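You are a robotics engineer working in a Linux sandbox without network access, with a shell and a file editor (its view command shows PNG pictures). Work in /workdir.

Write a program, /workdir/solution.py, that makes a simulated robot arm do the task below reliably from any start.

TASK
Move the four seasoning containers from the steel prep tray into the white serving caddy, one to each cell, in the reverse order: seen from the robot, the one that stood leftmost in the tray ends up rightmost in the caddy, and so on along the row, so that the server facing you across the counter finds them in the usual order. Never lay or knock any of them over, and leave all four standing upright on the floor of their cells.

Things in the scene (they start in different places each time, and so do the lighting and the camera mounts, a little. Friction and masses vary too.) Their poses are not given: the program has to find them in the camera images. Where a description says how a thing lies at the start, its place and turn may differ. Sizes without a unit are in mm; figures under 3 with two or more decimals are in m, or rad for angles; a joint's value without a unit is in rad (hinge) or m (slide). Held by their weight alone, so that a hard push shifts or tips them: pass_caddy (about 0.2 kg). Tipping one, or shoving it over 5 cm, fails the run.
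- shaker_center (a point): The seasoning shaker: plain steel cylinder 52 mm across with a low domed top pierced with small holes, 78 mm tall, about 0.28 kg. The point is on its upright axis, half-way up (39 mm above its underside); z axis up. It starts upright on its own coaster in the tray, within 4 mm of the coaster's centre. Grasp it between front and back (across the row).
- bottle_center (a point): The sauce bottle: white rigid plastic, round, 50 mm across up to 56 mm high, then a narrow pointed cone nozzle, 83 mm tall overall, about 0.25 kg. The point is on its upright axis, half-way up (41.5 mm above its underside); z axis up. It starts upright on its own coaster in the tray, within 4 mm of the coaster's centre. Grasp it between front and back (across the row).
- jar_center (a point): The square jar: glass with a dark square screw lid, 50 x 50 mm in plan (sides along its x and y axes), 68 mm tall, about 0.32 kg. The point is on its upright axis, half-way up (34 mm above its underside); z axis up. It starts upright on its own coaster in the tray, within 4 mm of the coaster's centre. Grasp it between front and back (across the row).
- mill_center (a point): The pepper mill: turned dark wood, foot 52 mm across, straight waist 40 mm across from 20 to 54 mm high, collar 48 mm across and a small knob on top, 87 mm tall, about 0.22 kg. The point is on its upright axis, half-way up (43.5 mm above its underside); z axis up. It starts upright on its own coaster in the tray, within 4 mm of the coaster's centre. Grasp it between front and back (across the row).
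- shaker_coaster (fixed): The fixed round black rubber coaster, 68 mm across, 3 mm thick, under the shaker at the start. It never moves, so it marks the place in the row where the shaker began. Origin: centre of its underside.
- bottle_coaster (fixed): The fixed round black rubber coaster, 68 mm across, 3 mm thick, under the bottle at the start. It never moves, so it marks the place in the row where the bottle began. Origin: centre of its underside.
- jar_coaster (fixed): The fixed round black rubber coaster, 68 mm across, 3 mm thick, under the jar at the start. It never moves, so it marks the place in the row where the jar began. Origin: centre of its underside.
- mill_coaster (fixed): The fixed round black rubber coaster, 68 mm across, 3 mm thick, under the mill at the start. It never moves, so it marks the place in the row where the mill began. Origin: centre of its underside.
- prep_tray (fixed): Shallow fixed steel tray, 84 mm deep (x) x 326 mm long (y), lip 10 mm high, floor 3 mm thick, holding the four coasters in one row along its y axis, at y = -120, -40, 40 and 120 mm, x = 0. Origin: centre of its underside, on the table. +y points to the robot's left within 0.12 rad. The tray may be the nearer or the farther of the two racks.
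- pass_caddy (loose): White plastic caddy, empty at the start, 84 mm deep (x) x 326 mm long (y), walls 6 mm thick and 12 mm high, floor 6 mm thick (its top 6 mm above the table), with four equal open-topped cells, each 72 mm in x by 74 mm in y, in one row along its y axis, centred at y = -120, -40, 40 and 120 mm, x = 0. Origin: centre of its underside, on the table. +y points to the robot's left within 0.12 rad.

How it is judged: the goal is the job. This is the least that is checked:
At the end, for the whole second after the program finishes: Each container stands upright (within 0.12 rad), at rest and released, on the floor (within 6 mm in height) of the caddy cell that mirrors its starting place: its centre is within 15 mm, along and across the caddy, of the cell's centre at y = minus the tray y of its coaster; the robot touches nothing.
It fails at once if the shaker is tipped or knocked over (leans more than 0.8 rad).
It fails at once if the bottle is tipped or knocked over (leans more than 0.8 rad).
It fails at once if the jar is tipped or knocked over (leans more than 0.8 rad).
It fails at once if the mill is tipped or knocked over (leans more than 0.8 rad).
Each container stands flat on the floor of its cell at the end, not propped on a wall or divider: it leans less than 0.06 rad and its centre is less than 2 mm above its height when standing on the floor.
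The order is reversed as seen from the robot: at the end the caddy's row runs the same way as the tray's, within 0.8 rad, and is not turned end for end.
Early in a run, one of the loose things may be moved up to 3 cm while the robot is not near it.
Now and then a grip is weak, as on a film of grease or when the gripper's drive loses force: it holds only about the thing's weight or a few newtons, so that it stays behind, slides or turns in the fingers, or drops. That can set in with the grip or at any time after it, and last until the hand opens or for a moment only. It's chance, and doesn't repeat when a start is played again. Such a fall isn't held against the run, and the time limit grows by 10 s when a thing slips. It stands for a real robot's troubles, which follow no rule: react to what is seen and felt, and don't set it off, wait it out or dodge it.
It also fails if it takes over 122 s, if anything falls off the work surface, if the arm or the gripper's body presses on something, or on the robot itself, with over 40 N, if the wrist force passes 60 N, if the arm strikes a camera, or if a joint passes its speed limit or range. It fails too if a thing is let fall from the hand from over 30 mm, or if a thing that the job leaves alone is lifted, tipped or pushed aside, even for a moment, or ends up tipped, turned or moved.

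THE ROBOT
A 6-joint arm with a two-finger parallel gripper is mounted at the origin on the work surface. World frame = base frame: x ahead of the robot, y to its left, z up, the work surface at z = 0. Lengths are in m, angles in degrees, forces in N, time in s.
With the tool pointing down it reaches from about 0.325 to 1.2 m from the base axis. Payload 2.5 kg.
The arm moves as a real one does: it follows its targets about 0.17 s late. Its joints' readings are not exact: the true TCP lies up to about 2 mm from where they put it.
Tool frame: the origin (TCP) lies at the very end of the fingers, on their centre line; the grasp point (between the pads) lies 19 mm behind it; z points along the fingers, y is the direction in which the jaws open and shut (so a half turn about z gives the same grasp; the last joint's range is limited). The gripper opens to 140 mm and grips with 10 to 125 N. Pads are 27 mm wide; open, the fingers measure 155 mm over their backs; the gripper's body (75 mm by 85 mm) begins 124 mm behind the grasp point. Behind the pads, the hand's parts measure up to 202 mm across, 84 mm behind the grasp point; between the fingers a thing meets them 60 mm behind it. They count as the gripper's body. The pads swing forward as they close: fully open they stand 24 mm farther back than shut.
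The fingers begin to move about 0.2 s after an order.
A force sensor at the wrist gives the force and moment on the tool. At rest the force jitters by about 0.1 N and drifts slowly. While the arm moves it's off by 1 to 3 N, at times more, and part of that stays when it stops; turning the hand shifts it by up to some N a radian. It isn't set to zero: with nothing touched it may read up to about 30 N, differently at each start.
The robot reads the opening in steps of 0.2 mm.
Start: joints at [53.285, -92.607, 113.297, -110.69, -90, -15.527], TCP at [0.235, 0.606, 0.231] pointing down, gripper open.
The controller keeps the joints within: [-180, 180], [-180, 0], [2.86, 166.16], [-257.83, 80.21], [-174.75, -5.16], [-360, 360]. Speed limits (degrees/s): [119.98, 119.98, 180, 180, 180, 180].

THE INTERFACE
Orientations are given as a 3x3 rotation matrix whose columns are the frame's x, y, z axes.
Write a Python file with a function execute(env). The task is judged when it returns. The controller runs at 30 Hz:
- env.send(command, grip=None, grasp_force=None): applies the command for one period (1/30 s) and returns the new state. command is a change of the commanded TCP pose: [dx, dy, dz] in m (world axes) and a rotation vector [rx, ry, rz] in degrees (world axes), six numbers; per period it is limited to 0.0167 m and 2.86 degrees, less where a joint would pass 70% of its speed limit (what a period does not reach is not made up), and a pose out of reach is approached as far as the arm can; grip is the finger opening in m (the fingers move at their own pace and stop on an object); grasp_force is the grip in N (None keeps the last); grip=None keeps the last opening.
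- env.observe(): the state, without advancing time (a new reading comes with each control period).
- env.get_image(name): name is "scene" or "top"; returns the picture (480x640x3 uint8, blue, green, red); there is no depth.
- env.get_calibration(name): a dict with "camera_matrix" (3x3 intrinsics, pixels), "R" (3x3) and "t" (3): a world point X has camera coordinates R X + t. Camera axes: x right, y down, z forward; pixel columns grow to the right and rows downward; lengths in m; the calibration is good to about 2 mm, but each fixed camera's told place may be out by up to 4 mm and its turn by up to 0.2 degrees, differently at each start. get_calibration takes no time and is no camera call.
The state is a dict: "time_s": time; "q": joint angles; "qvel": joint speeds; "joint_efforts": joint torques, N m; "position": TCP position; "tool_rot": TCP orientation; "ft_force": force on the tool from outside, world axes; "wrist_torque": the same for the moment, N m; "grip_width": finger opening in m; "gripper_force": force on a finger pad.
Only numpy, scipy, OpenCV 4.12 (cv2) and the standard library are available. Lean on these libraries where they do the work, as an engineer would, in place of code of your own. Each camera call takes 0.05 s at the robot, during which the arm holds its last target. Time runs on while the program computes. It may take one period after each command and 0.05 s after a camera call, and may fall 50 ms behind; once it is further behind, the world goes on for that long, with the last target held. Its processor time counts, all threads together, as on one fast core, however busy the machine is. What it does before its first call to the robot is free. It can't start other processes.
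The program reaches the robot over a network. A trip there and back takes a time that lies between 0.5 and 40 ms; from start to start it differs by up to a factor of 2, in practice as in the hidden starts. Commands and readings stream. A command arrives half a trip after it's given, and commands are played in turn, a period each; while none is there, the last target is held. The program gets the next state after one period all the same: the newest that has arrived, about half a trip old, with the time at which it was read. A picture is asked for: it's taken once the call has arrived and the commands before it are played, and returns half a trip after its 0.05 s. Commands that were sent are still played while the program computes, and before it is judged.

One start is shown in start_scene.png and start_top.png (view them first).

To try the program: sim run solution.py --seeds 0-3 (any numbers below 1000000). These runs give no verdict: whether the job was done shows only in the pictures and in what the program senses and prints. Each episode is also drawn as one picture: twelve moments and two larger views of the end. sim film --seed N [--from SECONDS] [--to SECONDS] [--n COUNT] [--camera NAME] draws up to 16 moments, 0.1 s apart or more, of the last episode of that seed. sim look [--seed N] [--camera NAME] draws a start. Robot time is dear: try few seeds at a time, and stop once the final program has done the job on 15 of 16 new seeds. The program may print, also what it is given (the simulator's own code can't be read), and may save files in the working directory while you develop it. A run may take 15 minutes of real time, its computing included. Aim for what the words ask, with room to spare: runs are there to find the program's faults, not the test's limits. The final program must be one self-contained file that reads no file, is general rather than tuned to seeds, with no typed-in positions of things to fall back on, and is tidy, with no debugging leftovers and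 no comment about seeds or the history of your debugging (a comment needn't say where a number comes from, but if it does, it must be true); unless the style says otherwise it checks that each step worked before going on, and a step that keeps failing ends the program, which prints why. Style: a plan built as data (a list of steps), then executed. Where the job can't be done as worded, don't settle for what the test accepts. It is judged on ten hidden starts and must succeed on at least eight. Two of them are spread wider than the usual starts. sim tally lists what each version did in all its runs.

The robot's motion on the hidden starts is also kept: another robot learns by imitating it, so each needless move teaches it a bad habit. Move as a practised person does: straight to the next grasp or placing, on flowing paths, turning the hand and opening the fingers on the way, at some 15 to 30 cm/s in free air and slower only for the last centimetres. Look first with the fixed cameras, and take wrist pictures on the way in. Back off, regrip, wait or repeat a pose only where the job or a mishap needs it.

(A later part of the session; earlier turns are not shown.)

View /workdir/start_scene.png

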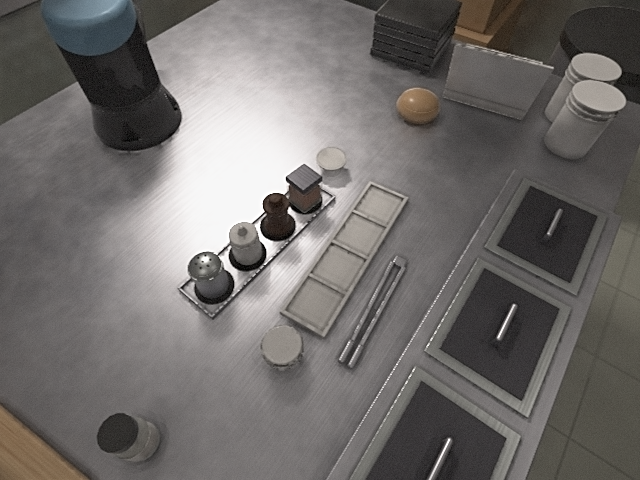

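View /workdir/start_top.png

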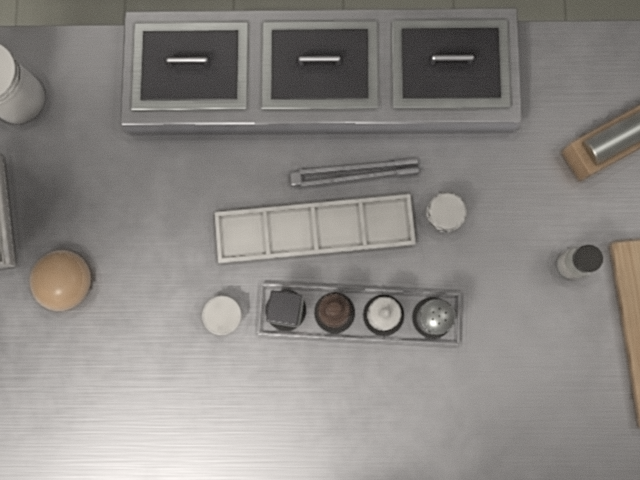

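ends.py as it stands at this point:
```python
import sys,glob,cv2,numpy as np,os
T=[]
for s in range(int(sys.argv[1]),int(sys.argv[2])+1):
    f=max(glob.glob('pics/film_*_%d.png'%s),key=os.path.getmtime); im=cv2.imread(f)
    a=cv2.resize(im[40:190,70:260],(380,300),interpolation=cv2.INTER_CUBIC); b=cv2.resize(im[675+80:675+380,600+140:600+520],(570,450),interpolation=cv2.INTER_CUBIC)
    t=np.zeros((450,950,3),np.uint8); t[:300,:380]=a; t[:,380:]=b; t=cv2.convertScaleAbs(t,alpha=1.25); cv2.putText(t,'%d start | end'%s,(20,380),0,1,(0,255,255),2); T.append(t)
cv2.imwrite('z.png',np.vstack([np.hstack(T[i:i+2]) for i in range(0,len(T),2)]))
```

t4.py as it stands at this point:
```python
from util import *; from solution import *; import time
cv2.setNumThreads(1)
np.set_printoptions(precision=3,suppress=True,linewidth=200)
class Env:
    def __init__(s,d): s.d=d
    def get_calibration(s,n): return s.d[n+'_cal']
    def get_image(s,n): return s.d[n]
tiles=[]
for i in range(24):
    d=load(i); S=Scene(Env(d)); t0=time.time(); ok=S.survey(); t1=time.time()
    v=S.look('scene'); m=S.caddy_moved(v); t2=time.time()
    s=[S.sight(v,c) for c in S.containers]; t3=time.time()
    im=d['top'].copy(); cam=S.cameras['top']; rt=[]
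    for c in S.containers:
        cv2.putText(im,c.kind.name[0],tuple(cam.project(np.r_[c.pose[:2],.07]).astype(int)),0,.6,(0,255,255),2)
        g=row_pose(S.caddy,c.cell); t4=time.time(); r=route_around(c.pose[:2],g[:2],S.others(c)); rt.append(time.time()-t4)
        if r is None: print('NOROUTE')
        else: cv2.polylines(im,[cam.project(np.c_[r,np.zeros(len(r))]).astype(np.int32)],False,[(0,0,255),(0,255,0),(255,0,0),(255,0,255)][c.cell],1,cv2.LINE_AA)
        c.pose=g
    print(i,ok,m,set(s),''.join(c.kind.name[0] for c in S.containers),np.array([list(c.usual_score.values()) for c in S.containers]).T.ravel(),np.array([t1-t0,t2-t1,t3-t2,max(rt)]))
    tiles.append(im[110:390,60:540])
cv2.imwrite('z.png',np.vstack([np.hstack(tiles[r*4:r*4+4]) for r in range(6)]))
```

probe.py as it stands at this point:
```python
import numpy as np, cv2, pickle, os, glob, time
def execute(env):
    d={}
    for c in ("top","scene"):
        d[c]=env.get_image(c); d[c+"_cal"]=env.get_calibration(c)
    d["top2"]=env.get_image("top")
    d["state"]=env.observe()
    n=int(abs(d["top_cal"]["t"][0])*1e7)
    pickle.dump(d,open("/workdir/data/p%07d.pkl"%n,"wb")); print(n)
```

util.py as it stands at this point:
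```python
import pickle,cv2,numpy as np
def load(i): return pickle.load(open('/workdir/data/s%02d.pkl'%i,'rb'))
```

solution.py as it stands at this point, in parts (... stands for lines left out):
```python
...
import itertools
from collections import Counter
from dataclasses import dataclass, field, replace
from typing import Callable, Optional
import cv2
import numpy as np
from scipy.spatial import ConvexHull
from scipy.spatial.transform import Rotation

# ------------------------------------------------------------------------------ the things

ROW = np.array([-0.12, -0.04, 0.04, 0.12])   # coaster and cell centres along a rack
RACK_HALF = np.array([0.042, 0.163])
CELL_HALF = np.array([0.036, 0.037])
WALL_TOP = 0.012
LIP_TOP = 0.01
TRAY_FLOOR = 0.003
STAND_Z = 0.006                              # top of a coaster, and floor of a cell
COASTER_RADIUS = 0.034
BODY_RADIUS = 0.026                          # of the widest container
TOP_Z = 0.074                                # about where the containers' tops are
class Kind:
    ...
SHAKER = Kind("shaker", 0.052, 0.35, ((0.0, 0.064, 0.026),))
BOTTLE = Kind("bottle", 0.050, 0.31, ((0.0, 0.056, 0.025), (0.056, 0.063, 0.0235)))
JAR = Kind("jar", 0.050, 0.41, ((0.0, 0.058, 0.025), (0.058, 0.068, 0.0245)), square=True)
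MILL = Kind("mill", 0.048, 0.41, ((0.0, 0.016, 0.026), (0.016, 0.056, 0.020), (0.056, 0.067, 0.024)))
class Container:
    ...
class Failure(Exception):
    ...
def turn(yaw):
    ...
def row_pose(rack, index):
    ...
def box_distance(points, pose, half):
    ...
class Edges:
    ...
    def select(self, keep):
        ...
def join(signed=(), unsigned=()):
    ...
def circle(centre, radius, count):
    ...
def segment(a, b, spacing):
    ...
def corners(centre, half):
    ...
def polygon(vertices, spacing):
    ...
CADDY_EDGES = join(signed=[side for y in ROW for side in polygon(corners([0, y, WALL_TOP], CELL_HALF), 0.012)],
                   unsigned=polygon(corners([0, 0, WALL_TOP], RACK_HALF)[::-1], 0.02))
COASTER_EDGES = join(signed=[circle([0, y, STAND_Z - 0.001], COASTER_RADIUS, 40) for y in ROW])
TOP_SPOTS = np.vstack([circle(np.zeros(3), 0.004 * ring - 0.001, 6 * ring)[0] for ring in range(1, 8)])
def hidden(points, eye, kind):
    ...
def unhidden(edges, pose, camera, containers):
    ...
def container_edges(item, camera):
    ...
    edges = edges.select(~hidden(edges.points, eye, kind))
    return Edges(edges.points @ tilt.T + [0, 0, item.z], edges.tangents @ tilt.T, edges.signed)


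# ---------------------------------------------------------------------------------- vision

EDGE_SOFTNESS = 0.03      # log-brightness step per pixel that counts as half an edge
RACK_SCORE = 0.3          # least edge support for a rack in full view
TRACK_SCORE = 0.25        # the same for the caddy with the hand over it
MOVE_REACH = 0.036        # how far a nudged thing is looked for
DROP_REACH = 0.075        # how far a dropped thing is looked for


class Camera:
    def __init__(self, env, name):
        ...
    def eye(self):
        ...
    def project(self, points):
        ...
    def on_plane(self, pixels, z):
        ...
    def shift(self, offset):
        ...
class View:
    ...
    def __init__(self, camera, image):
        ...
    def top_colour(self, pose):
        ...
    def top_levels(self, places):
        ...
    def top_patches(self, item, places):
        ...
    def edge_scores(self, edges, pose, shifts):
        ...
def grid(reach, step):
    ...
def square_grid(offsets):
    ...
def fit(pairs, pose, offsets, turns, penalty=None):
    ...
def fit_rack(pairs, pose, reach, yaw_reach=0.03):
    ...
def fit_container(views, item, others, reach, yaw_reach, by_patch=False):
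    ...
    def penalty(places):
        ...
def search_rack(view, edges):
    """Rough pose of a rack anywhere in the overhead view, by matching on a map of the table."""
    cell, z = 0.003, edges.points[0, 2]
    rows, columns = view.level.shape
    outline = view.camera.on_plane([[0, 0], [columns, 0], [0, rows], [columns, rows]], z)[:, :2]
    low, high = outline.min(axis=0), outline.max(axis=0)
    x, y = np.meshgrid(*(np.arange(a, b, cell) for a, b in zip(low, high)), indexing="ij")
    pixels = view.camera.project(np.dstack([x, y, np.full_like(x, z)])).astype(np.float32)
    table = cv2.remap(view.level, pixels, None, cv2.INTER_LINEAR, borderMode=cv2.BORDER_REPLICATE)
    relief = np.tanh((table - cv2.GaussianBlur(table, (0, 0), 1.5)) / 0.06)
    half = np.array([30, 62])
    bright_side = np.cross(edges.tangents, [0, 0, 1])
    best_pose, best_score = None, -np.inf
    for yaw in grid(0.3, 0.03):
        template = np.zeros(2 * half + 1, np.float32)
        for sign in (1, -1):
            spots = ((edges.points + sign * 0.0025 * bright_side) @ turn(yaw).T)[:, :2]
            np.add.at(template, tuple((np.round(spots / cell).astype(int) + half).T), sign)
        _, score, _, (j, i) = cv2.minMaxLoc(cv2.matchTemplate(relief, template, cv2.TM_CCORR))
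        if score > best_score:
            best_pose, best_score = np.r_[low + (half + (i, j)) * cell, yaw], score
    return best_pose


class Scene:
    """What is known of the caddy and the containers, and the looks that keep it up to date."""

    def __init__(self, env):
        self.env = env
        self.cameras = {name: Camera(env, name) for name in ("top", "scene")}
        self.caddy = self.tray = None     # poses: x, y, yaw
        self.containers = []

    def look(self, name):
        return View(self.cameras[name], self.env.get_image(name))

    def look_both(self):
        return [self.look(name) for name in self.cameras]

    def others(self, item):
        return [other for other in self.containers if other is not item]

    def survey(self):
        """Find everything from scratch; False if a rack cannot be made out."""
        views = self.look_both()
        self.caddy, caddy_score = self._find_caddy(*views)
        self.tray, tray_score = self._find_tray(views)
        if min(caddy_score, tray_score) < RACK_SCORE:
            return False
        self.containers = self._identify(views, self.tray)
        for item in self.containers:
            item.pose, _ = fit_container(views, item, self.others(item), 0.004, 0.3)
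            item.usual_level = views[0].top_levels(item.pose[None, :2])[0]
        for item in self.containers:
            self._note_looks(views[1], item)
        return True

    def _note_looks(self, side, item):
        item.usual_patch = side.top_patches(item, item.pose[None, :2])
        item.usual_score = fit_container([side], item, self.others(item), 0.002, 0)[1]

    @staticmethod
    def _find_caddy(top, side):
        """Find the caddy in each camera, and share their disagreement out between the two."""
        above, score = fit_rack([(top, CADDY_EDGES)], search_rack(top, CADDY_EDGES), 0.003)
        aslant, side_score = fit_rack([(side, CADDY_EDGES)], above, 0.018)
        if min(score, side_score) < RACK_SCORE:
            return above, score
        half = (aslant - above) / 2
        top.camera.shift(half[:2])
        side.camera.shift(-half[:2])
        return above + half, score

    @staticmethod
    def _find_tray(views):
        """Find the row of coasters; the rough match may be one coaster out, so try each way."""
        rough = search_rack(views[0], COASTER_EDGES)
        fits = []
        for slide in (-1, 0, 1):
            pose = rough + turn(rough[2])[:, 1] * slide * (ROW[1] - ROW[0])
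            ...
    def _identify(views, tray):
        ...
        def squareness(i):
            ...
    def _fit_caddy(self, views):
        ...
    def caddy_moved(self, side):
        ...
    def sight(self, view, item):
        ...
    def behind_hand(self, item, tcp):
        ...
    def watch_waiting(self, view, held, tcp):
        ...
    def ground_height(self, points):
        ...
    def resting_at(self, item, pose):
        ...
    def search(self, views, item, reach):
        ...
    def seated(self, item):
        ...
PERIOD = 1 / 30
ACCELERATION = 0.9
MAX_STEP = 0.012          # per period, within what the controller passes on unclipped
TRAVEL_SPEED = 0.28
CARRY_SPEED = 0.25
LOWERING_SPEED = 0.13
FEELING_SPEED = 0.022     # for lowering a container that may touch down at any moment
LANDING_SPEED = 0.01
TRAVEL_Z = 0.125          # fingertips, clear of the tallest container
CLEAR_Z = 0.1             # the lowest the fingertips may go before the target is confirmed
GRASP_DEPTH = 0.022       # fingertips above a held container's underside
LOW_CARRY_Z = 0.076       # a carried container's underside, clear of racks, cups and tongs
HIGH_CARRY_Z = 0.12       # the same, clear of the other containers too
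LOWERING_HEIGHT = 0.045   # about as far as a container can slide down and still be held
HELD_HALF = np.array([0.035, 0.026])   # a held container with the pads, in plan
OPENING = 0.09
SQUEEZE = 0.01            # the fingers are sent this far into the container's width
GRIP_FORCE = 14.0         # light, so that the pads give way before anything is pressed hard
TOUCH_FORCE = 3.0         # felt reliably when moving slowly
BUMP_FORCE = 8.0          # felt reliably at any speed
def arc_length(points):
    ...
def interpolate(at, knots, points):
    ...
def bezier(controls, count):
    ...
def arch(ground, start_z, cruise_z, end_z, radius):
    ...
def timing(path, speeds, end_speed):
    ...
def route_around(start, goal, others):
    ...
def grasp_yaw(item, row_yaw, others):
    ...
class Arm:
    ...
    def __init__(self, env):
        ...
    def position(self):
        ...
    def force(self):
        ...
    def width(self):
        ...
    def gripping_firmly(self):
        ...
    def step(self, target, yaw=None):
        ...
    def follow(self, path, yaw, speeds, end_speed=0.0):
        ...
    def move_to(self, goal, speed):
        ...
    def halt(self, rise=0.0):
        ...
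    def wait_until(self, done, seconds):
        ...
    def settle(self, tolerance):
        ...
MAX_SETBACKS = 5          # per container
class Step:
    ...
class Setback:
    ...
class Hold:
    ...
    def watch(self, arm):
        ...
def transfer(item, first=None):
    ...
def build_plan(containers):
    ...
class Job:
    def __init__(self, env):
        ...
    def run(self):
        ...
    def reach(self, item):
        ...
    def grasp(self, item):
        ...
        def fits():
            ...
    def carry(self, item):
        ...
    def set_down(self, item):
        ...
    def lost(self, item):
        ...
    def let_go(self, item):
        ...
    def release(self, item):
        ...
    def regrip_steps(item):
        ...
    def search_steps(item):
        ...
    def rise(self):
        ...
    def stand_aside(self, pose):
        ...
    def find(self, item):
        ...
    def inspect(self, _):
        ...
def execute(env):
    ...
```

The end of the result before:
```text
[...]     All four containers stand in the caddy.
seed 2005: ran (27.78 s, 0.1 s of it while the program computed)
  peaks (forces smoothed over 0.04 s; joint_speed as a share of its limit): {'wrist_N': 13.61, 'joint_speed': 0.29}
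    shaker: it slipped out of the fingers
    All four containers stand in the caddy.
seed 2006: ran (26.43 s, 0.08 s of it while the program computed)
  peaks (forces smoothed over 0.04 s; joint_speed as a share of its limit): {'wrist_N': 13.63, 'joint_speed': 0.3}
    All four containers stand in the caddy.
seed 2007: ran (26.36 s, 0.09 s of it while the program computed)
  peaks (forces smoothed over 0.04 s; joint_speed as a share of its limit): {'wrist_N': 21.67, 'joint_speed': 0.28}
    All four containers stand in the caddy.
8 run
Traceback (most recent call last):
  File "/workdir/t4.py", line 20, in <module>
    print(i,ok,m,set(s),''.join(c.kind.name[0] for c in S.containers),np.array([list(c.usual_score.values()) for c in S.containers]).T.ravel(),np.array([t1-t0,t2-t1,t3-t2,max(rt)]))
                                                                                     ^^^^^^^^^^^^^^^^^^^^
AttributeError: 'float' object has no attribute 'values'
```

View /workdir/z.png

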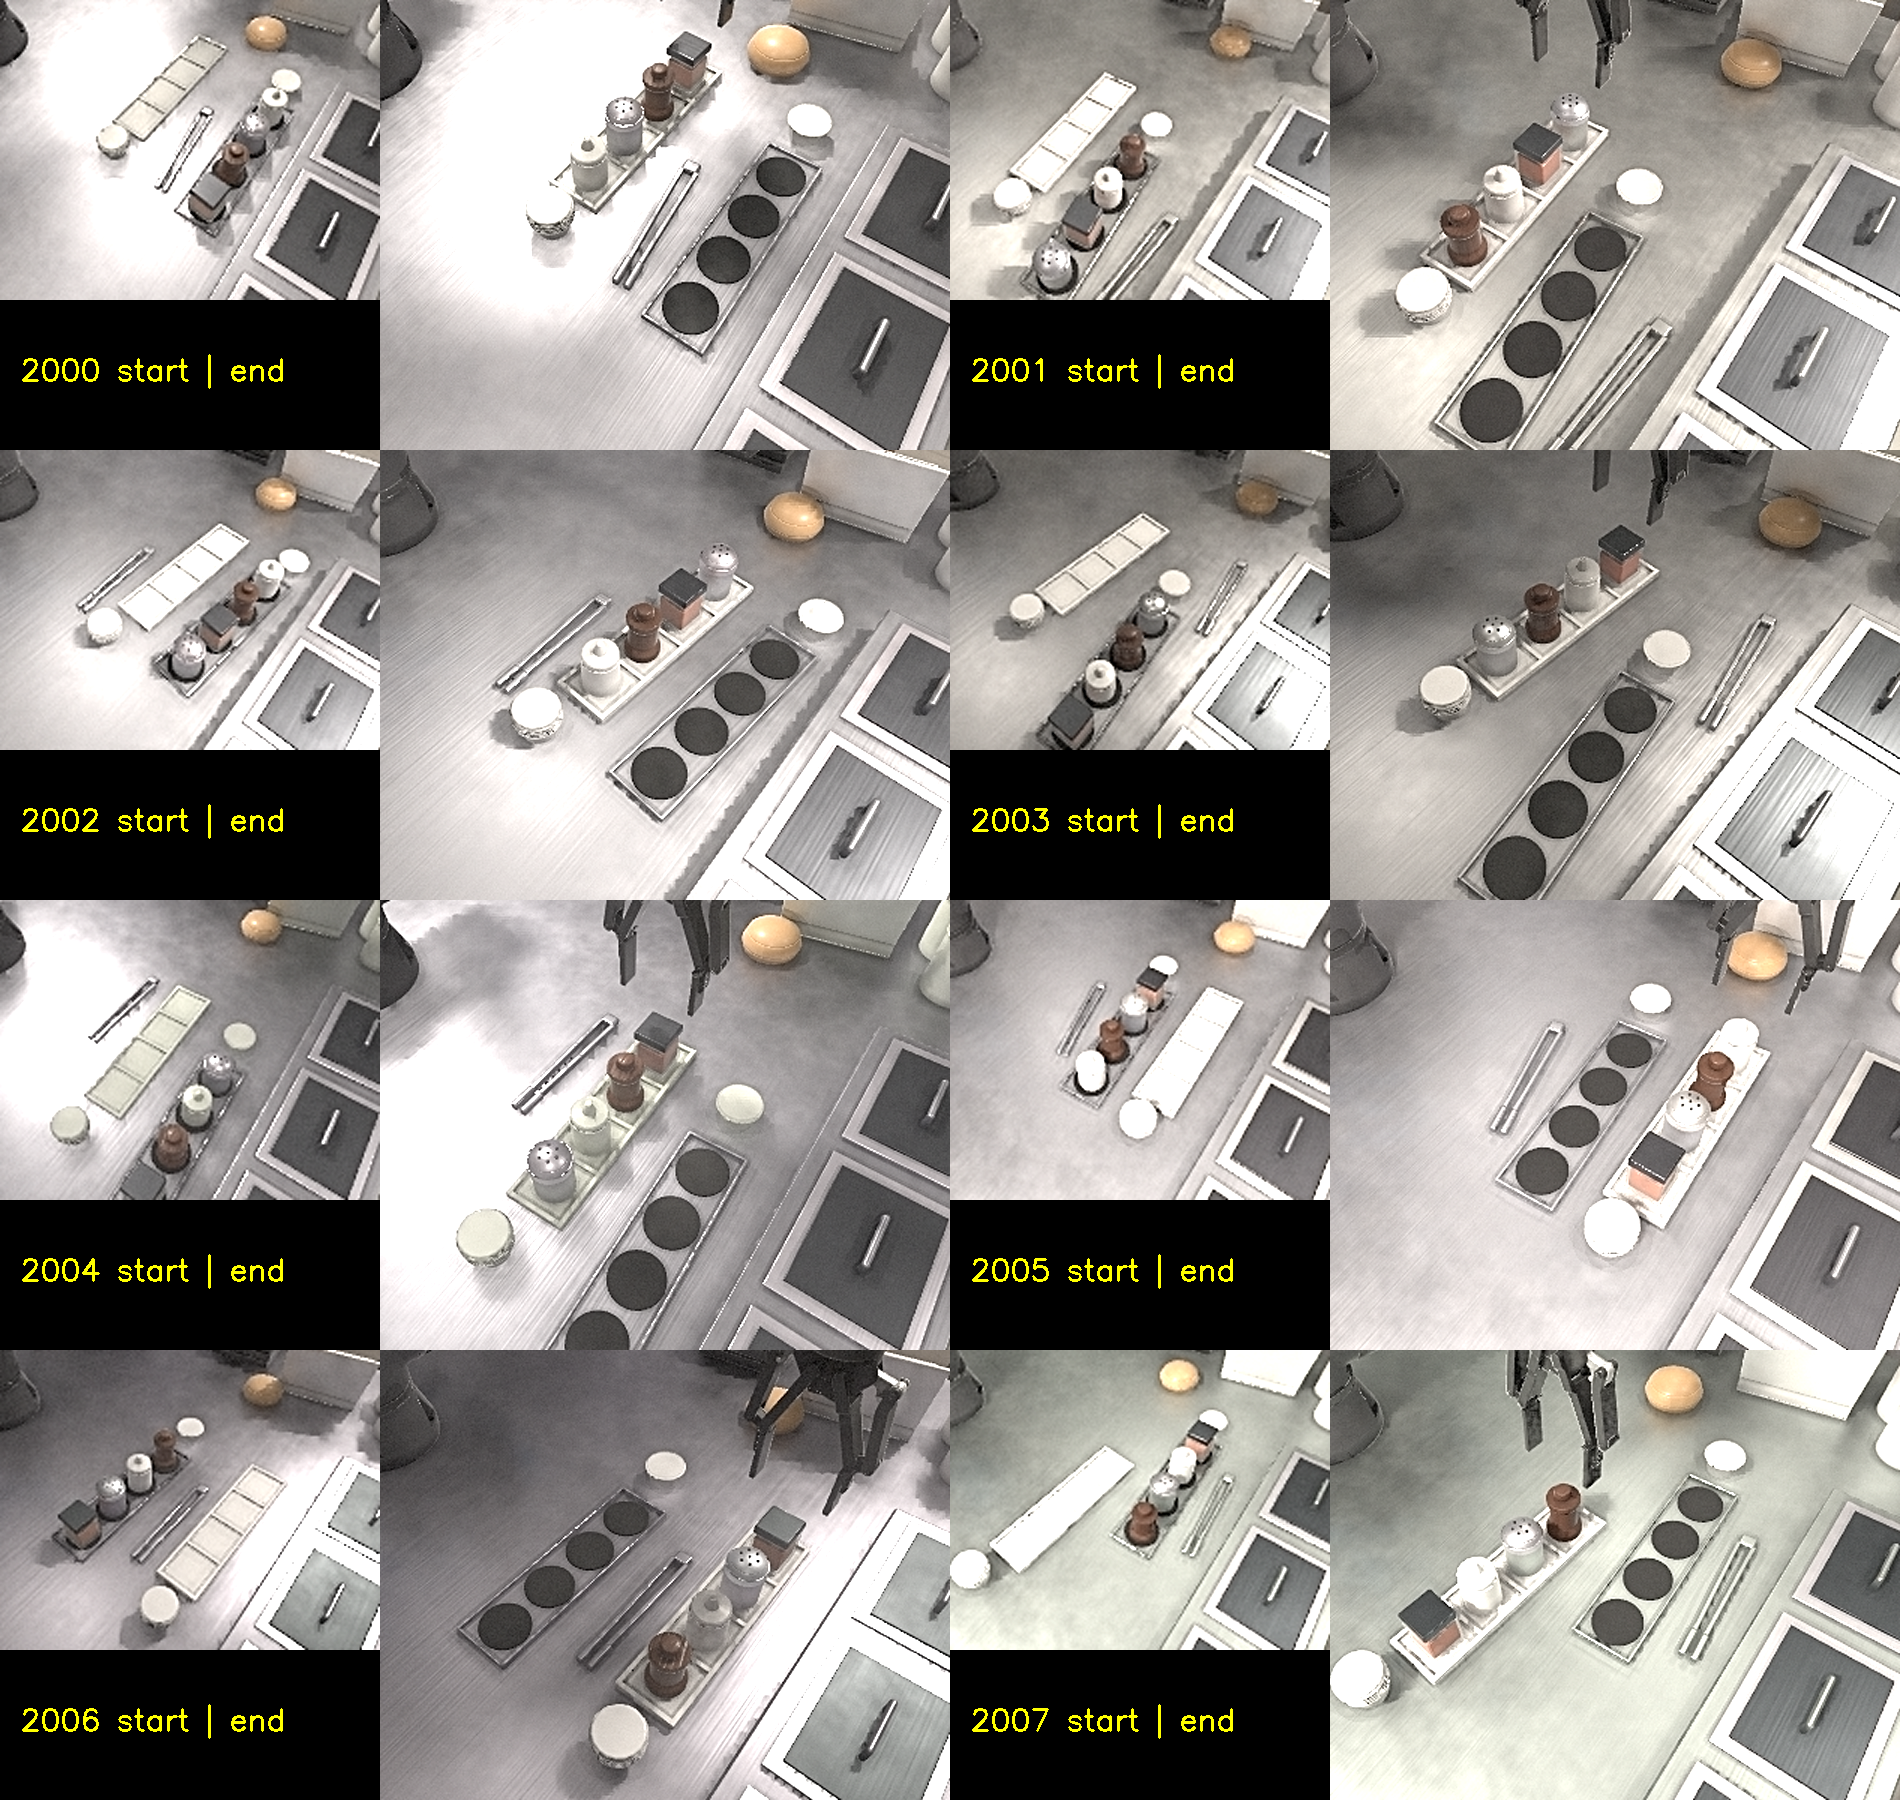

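```bash
cd /workdir; sed -i 's/list(c.usual_score.values())/c.usual_score/' t4.py; OMP_NUM_THREADS=1 python3 t4.py | awk '{printf "%s:%s%s%s%s ",$1,$2,$3,$4,$5}'; echo; sim run solution.py --seeds 2008-2015 | grep -v -e drawn -e printed; sed -i 's/alpha=1.25/alpha=1.0/' ends.py; python3 ends.py 2008 2015
```

View /workdir/z.png

```text
0:TrueFalse{'stayed'}mbjs 1:TrueFalse{'stayed'}jmsb 2:TrueFalse{'stayed'}bmsj 3:TrueFalse{'stayed'}jbms 4:TrueFalse{'stayed'}sbjm 5:TrueFalse{'stayed'}msbj 6:TrueFalse{'stayed'}jmbs 7:TrueFalse{'stayed'}jsmb 8:TrueFalse{'stayed'}mjbs 9:TrueFalse{'stayed'}bmjs 10:TrueFalse{'stayed'}jsbm 11:TrueFalse{'stayed'}bjsm 12:TrueFalse{'stayed'}mjsb 13:TrueFalse{'stayed'}jbms 14:TrueFalse{'stayed'}mbjs 15:TrueFalse{'stayed'}mbjs 16:TrueFalse{'stayed'}sbmj 17:TrueFalse{'stayed'}mjbs 18:TrueFalse{'stayed'}jmsb 19:TrueFalse{'stayed'}jsbm 20:TrueFalse{'stayed'}mbsj 21:TrueFalse{'stayed'}bsjm 22:TrueFalse{'stayed'}jsbm 23:TrueFalse{'stayed'}bsjm 
seed 2008: ran (26.52 s, 0.1 s of it while the program computed)
  peaks (forces smoothed over 0.04 s; joint_speed as a share of its limit): {'wrist_N': 21.89, 'joint_speed': 0.27}
    All four containers stand in the caddy.
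seed 2009: ran (28.82 s, 0.35 s of it while the program computed)
  peaks (forces smoothed over 0.04 s; joint_speed as a share of its limit): {'wrist_N': 13.32, 'joint_speed': 0.29}
    All four containers stand in the caddy.
seed 2010: ran (28.01 s, 0.1 s of it while the program computed)
  peaks (forces smoothed over 0.04 s; joint_speed as a share of its limit): {'wrist_N': 16.48, 'joint_speed': 0.32}
    All four containers stand in the caddy.
seed 2011: ran (25.66 s, 0.09 s of it while the program computed)
  peaks (forces smoothed over 0.04 s; joint_speed as a share of its limit): {'wrist_N': 20.39, 'joint_speed': 0.29}
    All four containers stand in the caddy.
seed 2012: ran (28.15 s, 0.1 s of it while the program computed)
  peaks (forces smoothed over 0.04 s; joint_speed as a share of its limit): {'wrist_N': 14.61, 'joint_speed': 0.27}
    bottle: it slipped out of the fingers
    All four containers stand in the caddy.
seed 2013: ran (25.26 s, 0.08 s of it while the program computed)
  peaks (forces smoothed over 0.04 s; joint_speed as a share of its limit): {'wrist_N': 18.08, 'joint_speed': 0.28}
    All four containers stand in the caddy.
seed 2014: ran (25.34 s, 0.1 s of it while the program computed)
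  peaks (forces smoothed over 0.04 s; joint_speed as a share of its limit): {'wrist_N': 14.79, 'joint_speed': 0.28}
    All four containers stand in the caddy.
seed 2015: ran (30.64 s, 0.17 s of it while the program computed)
  peaks (forces smoothed over 0.04 s; joint_speed as a share of its limit): {'wrist_N': 30.86, 'joint_speed': 0.29}
    jar: it slipped out of the fingers
    All four containers stand in the caddy.
8 run
```

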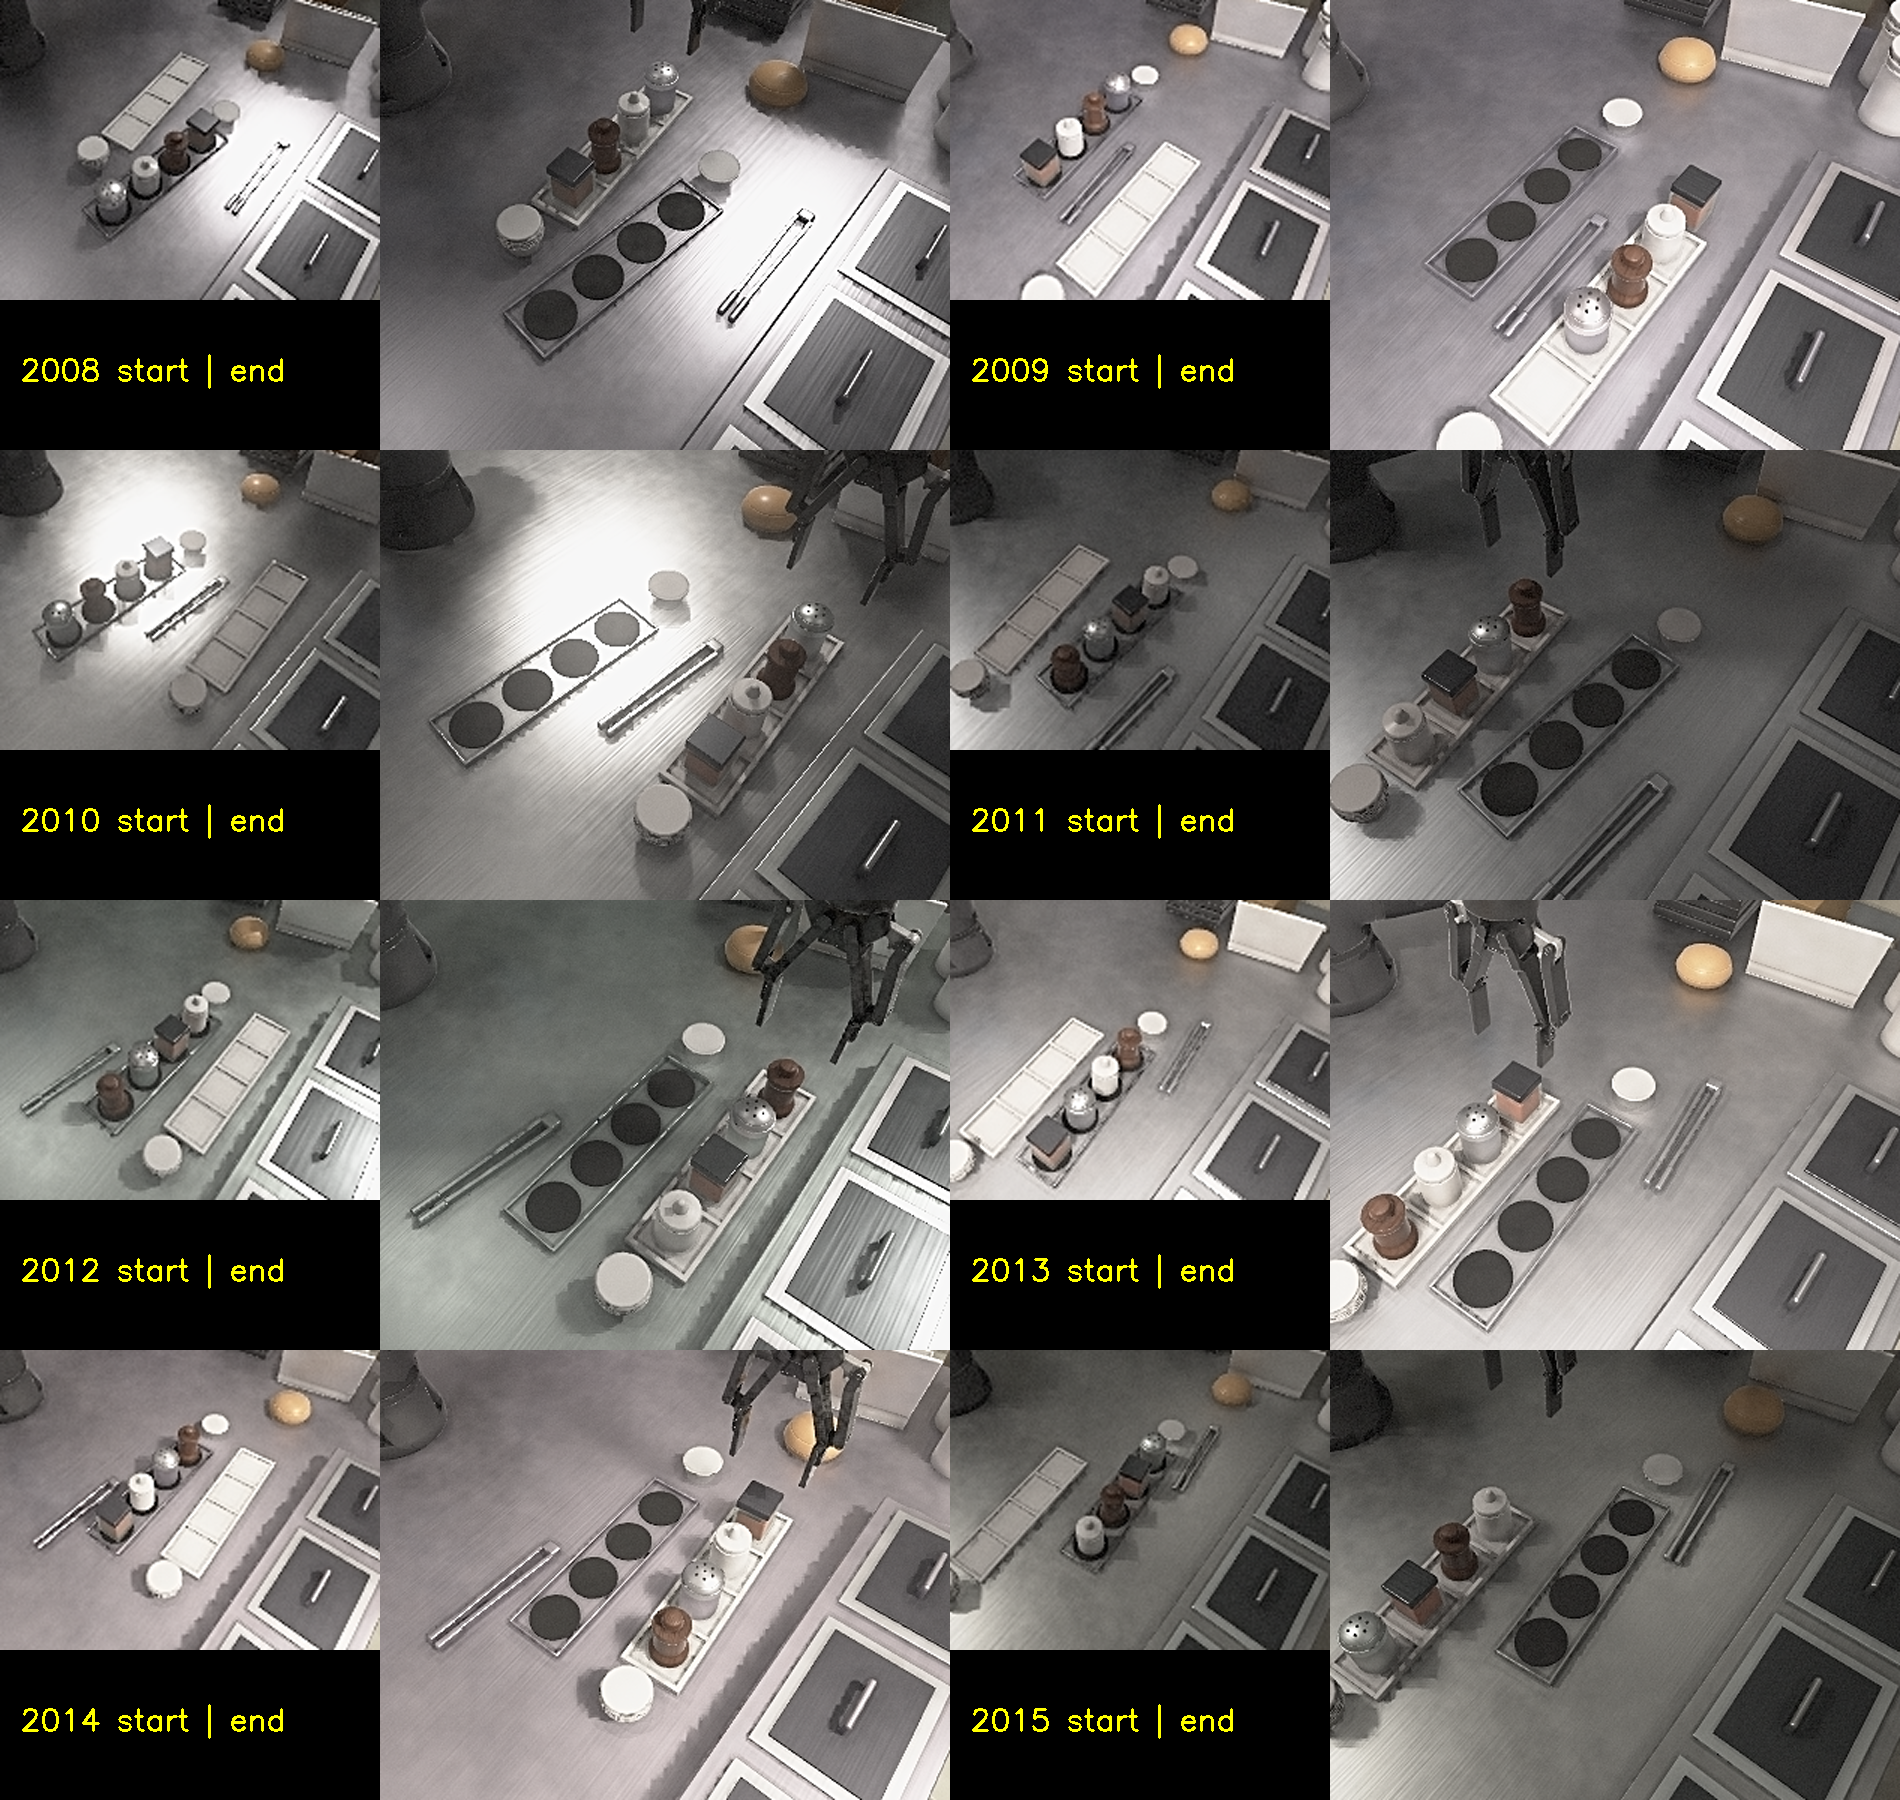

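```bash
cd /workdir; sed -i '/top2/d' probe.py; sim run probe.py --seeds 2000-2079 | grep -v -e peaks -e printed | paste - - > map2.txt
python3 - <<'E'
import re,os
for l in open('map2.txt'):
    m=re.match(r'seed (\d+).*\s(\d+)$',l.strip())
    if m: os.rename('data/p%07d.pkl'%int(m[2]),'data/s%02d.pkl'%int(m[1]))
E
cat > t13.py <<'E'
from util import *; from solution import *
np.set_printoptions(precision=2,suppress=True,linewidth=200)
class Env:
    def __init__(s,d): s.d=d
    def get_calibration(s,n): return s.d[n+'_cal']
    def get_image(s,n): return s.d[n]
SEEDS=list(range(24))+list(range(2000,2080))
if __name__=='__main__':
  for i in SEEDS:
    S=Scene(Env(load(i))); V=S.look_both(); r=search_rack(V[0],CADDY_EDGES)
    sc=np.array([fit_rack([(V[0],CADDY_EDGES)],r+turn(r[2])[:,1]*k*.08,.006)[1] for k in(-1,0,1)])
    if sc.argmax()!=1 or sc[1]-max(sc[0],sc[2])<.09 or sc[1]<.5: print(i,sc)
  cv2.imwrite('z.png',cv2.resize(load(2009)['top'][100:350,200:600],None,fx=3,fy=3,interpolation=cv2.INTER_CUBIC))
E
python3 t13.py
```

View /workdir/z.png

```text
2009 [0.61 0.49 0.37]
2040 [0.39 0.53 0.64]
```

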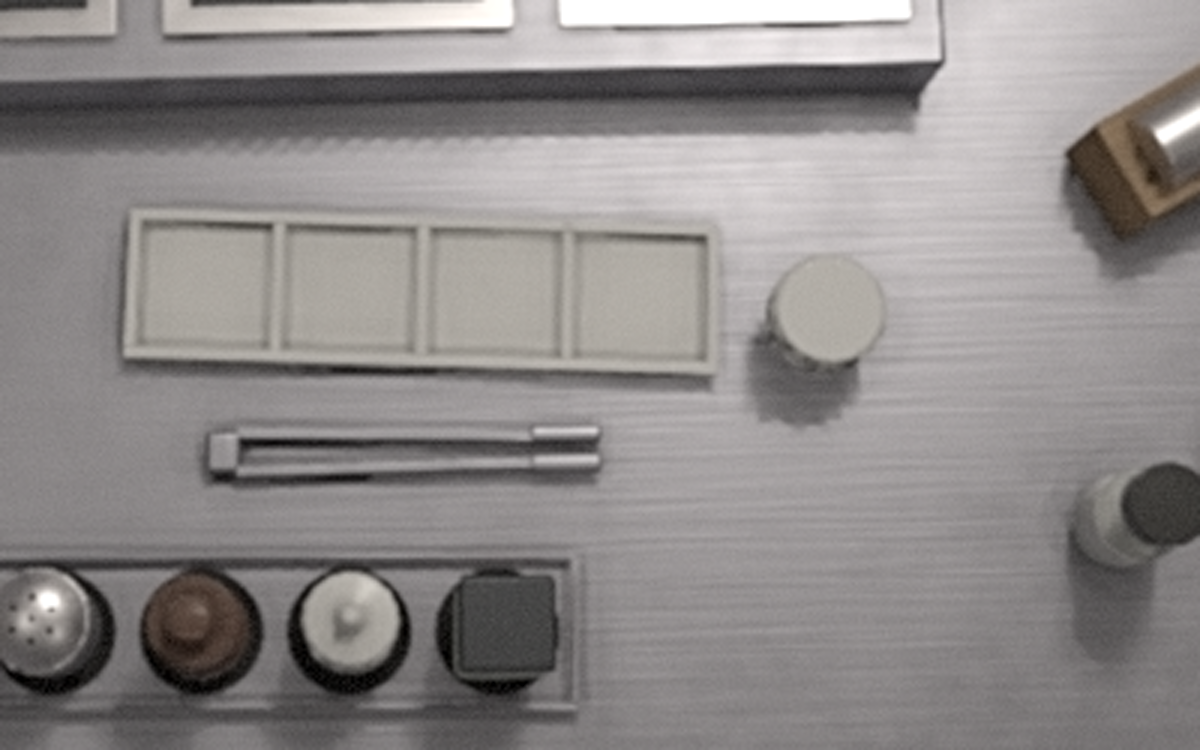

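```bash
cd /workdir; python3 - <<'E'
s=open('solution.py').read()
def rep(a,b):
    global s
    assert s.count(a)==1,a
    s=s.replace(a,b)
rep('''class Scene:
''','''def find_rack(views, edges, occupied):
    """A rack's pose and the edge support at the least convincing of its four places.

    The places look alike, so the rough match may be out by one or two: each slide is tried.
    """
    rough = search_rack(views[0], edges)
    fits = []
    for slide in range(-2, 3):
        pose = rough + turn(rough[2])[:, 1] * slide * PITCH
        stand_ins = [Container(SHAKER, row_pose(pose, i)) for i in range(len(ROW)) if occupied]
        pairs = [(view, unhidden(edges, pose, view.camera, stand_ins)) for view in views]
        fits.append((*fit_rack(pairs, pose, 0.006), pairs))
    pose, _, pairs = max(fits, key=lambda result: result[1])
    top, seen = pairs[0]
    places = [seen.select(np.abs(seen.points[:, 1] - y) < PITCH / 2) for y in ROW]
    return pose, min(top.edge_scores(place, pose, np.zeros((1, 2)))[0] for place in places)


class Scene:
''')
a=s.index("    @staticmethod\n    def _find_caddy"); b=s.index("    @staticmethod\n    def _identify")
s=s[:a]+'''    def _agree_on_caddy(self, top, side):
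        """Find the caddy in the scene camera too, and share the disagreement out between the two."""
        aslant, score = fit_rack([(side, CADDY_EDGES)], self.caddy, 0.018)
        if score > RACK_SCORE:
            half = (aslant - self.caddy) / 2
            top.camera.shift(half[:2])
            side.camera.shift(-half[:2])
            self.caddy = self.caddy + half

'''+s[b:]
rep('''        self.caddy, caddy_score = self._find_caddy(*views)
        self.tray, tray_score = self._find_tray(views)
        if min(caddy_score, tray_score) < RACK_SCORE:
            return False
''','''        self.caddy, score = find_rack(views[:1], CADDY_EDGES, occupied=False)
        if score < RACK_SCORE:
            return False
        self._agree_on_caddy(*views)
        self.tray, score = find_rack(views, COASTER_EDGES, occupied=True)
        if score < RACK_SCORE:
            return False
''')
rep("ROW = np.array([-0.12, -0.04, 0.04, 0.12])   # coaster and cell centres along a rack\n","PITCH = 0.08\nROW = PITCH * np.array([-1.5, -0.5, 0.5, 1.5])   # coaster and cell centres along a rack\n")
rep("RACK_SCORE = 0.3 ","RACK_SCORE = 0.25")
rep("# least edge support for a rack in full view","# least edge support for a cell or a coaster in full view")
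open('solution.py','w').write(s)
E
cat > t14.py <<'E'
from t13 import *; import solution,time
fr=solution.find_rack; log=[]
def f(*a,**k): r=fr(*a,**k); log.append(r[1]); return r
solution.find_rack=f; R=[]; tiles=[]
for i in SEEDS:
    d=load(i); S=Scene(Env(d)); log.clear(); t=time.time(); ok=S.survey(); t=time.time()-t
    if not ok: print('FAIL',i,log); continue
    V=S.look_both(); sh=np.linalg.norm(S.cameras['top'].t-d['top_cal']['t'])
    cs=[fit([(v,CADDY_EDGES)],S.caddy,[0.],[0.])[1] for v in V]
    ts=[fit_rack([(v,unhidden(COASTER_EDGES,S.tray,v.camera,S.containers))],S.tray,.012)[0] for v in V]
    off=max(np.linalg.norm(c.pose[:2]-row_pose(S.tray,3-c.cell)[:2]) for c in S.containers)
    wrong=min(min(V[0].edge_scores(e.select(abs(e.points[:,1]-y)<.04),p+turn(p[2])[:,1]*k*.08,np.zeros((1,2)))[0] for y in ROW) for e,p in((CADDY_EDGES,S.caddy),) for k in(1,))
    cam=S.cameras['top']; nr=0
    pts=lambda p:cam.project(corners(np.zeros(3),RACK_HALF)@turn(p[2]).T+np.r_[p[:2],.01])
    im=d['top'].copy(); cv2.polylines(im,[pts(S.caddy).astype(np.int32),pts(S.tray).astype(np.int32)],True,(0,0,255),1)
    for c in S.containers:
        cv2.putText(im,c.kind.name[0],tuple(cam.project(np.r_[c.pose[:2],0]).astype(int)+(-8,52)),0,.9,(0,255,255),2)
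        g=row_pose(S.caddy,c.cell); nr+=route_around(c.pose[:2],g[:2],S.others(c)) is None; grasp_yaw(c,c.pose[2],S.others(c)); c.pose=g
    tiles.append(cv2.resize(im[120:400,60:540],(272,158),interpolation=cv2.INTER_AREA))
    R.append([*log,*cs,sh*1e3,np.linalg.norm((ts[0]-ts[1])[:2])*1e3,off*1e3,wrong,nr,t])
R=np.array(R); print('caddy weakest, tray weakest, caddy top, caddy side, shift, tray disagreement, offset, wrong, noroute, t'); print(R.min(0),R.max(0),sep='\n')
tiles=tiles[24:]+[tiles[0]*0]*4
cv2.imwrite('z.png',np.vstack([np.hstack(tiles[r*7:r*7+7]) for r in range(12)]))
E
OMP_NUM_THREADS=1 python3 t14.py; grep -n "_SCORE =" solution.py
```

View /workdir/z.png

```text
caddy weakest, tray weakest, caddy top, caddy side, shift, tray disagreement, offset, wrong, noroute, t
[ 0.53  0.4   0.58  0.51  0.5   0.    1.5  -0.08  0.    0.12]
[0.7  0.76 0.72 0.72 4.93 3.2  6.73 0.23 0.   0.15]
172:RACK_SCORE = 0.25         # least edge support for a cell or a coaster in full view
173:TRACK_SCORE = 0.25        # the same for the caddy with the hand over it
```

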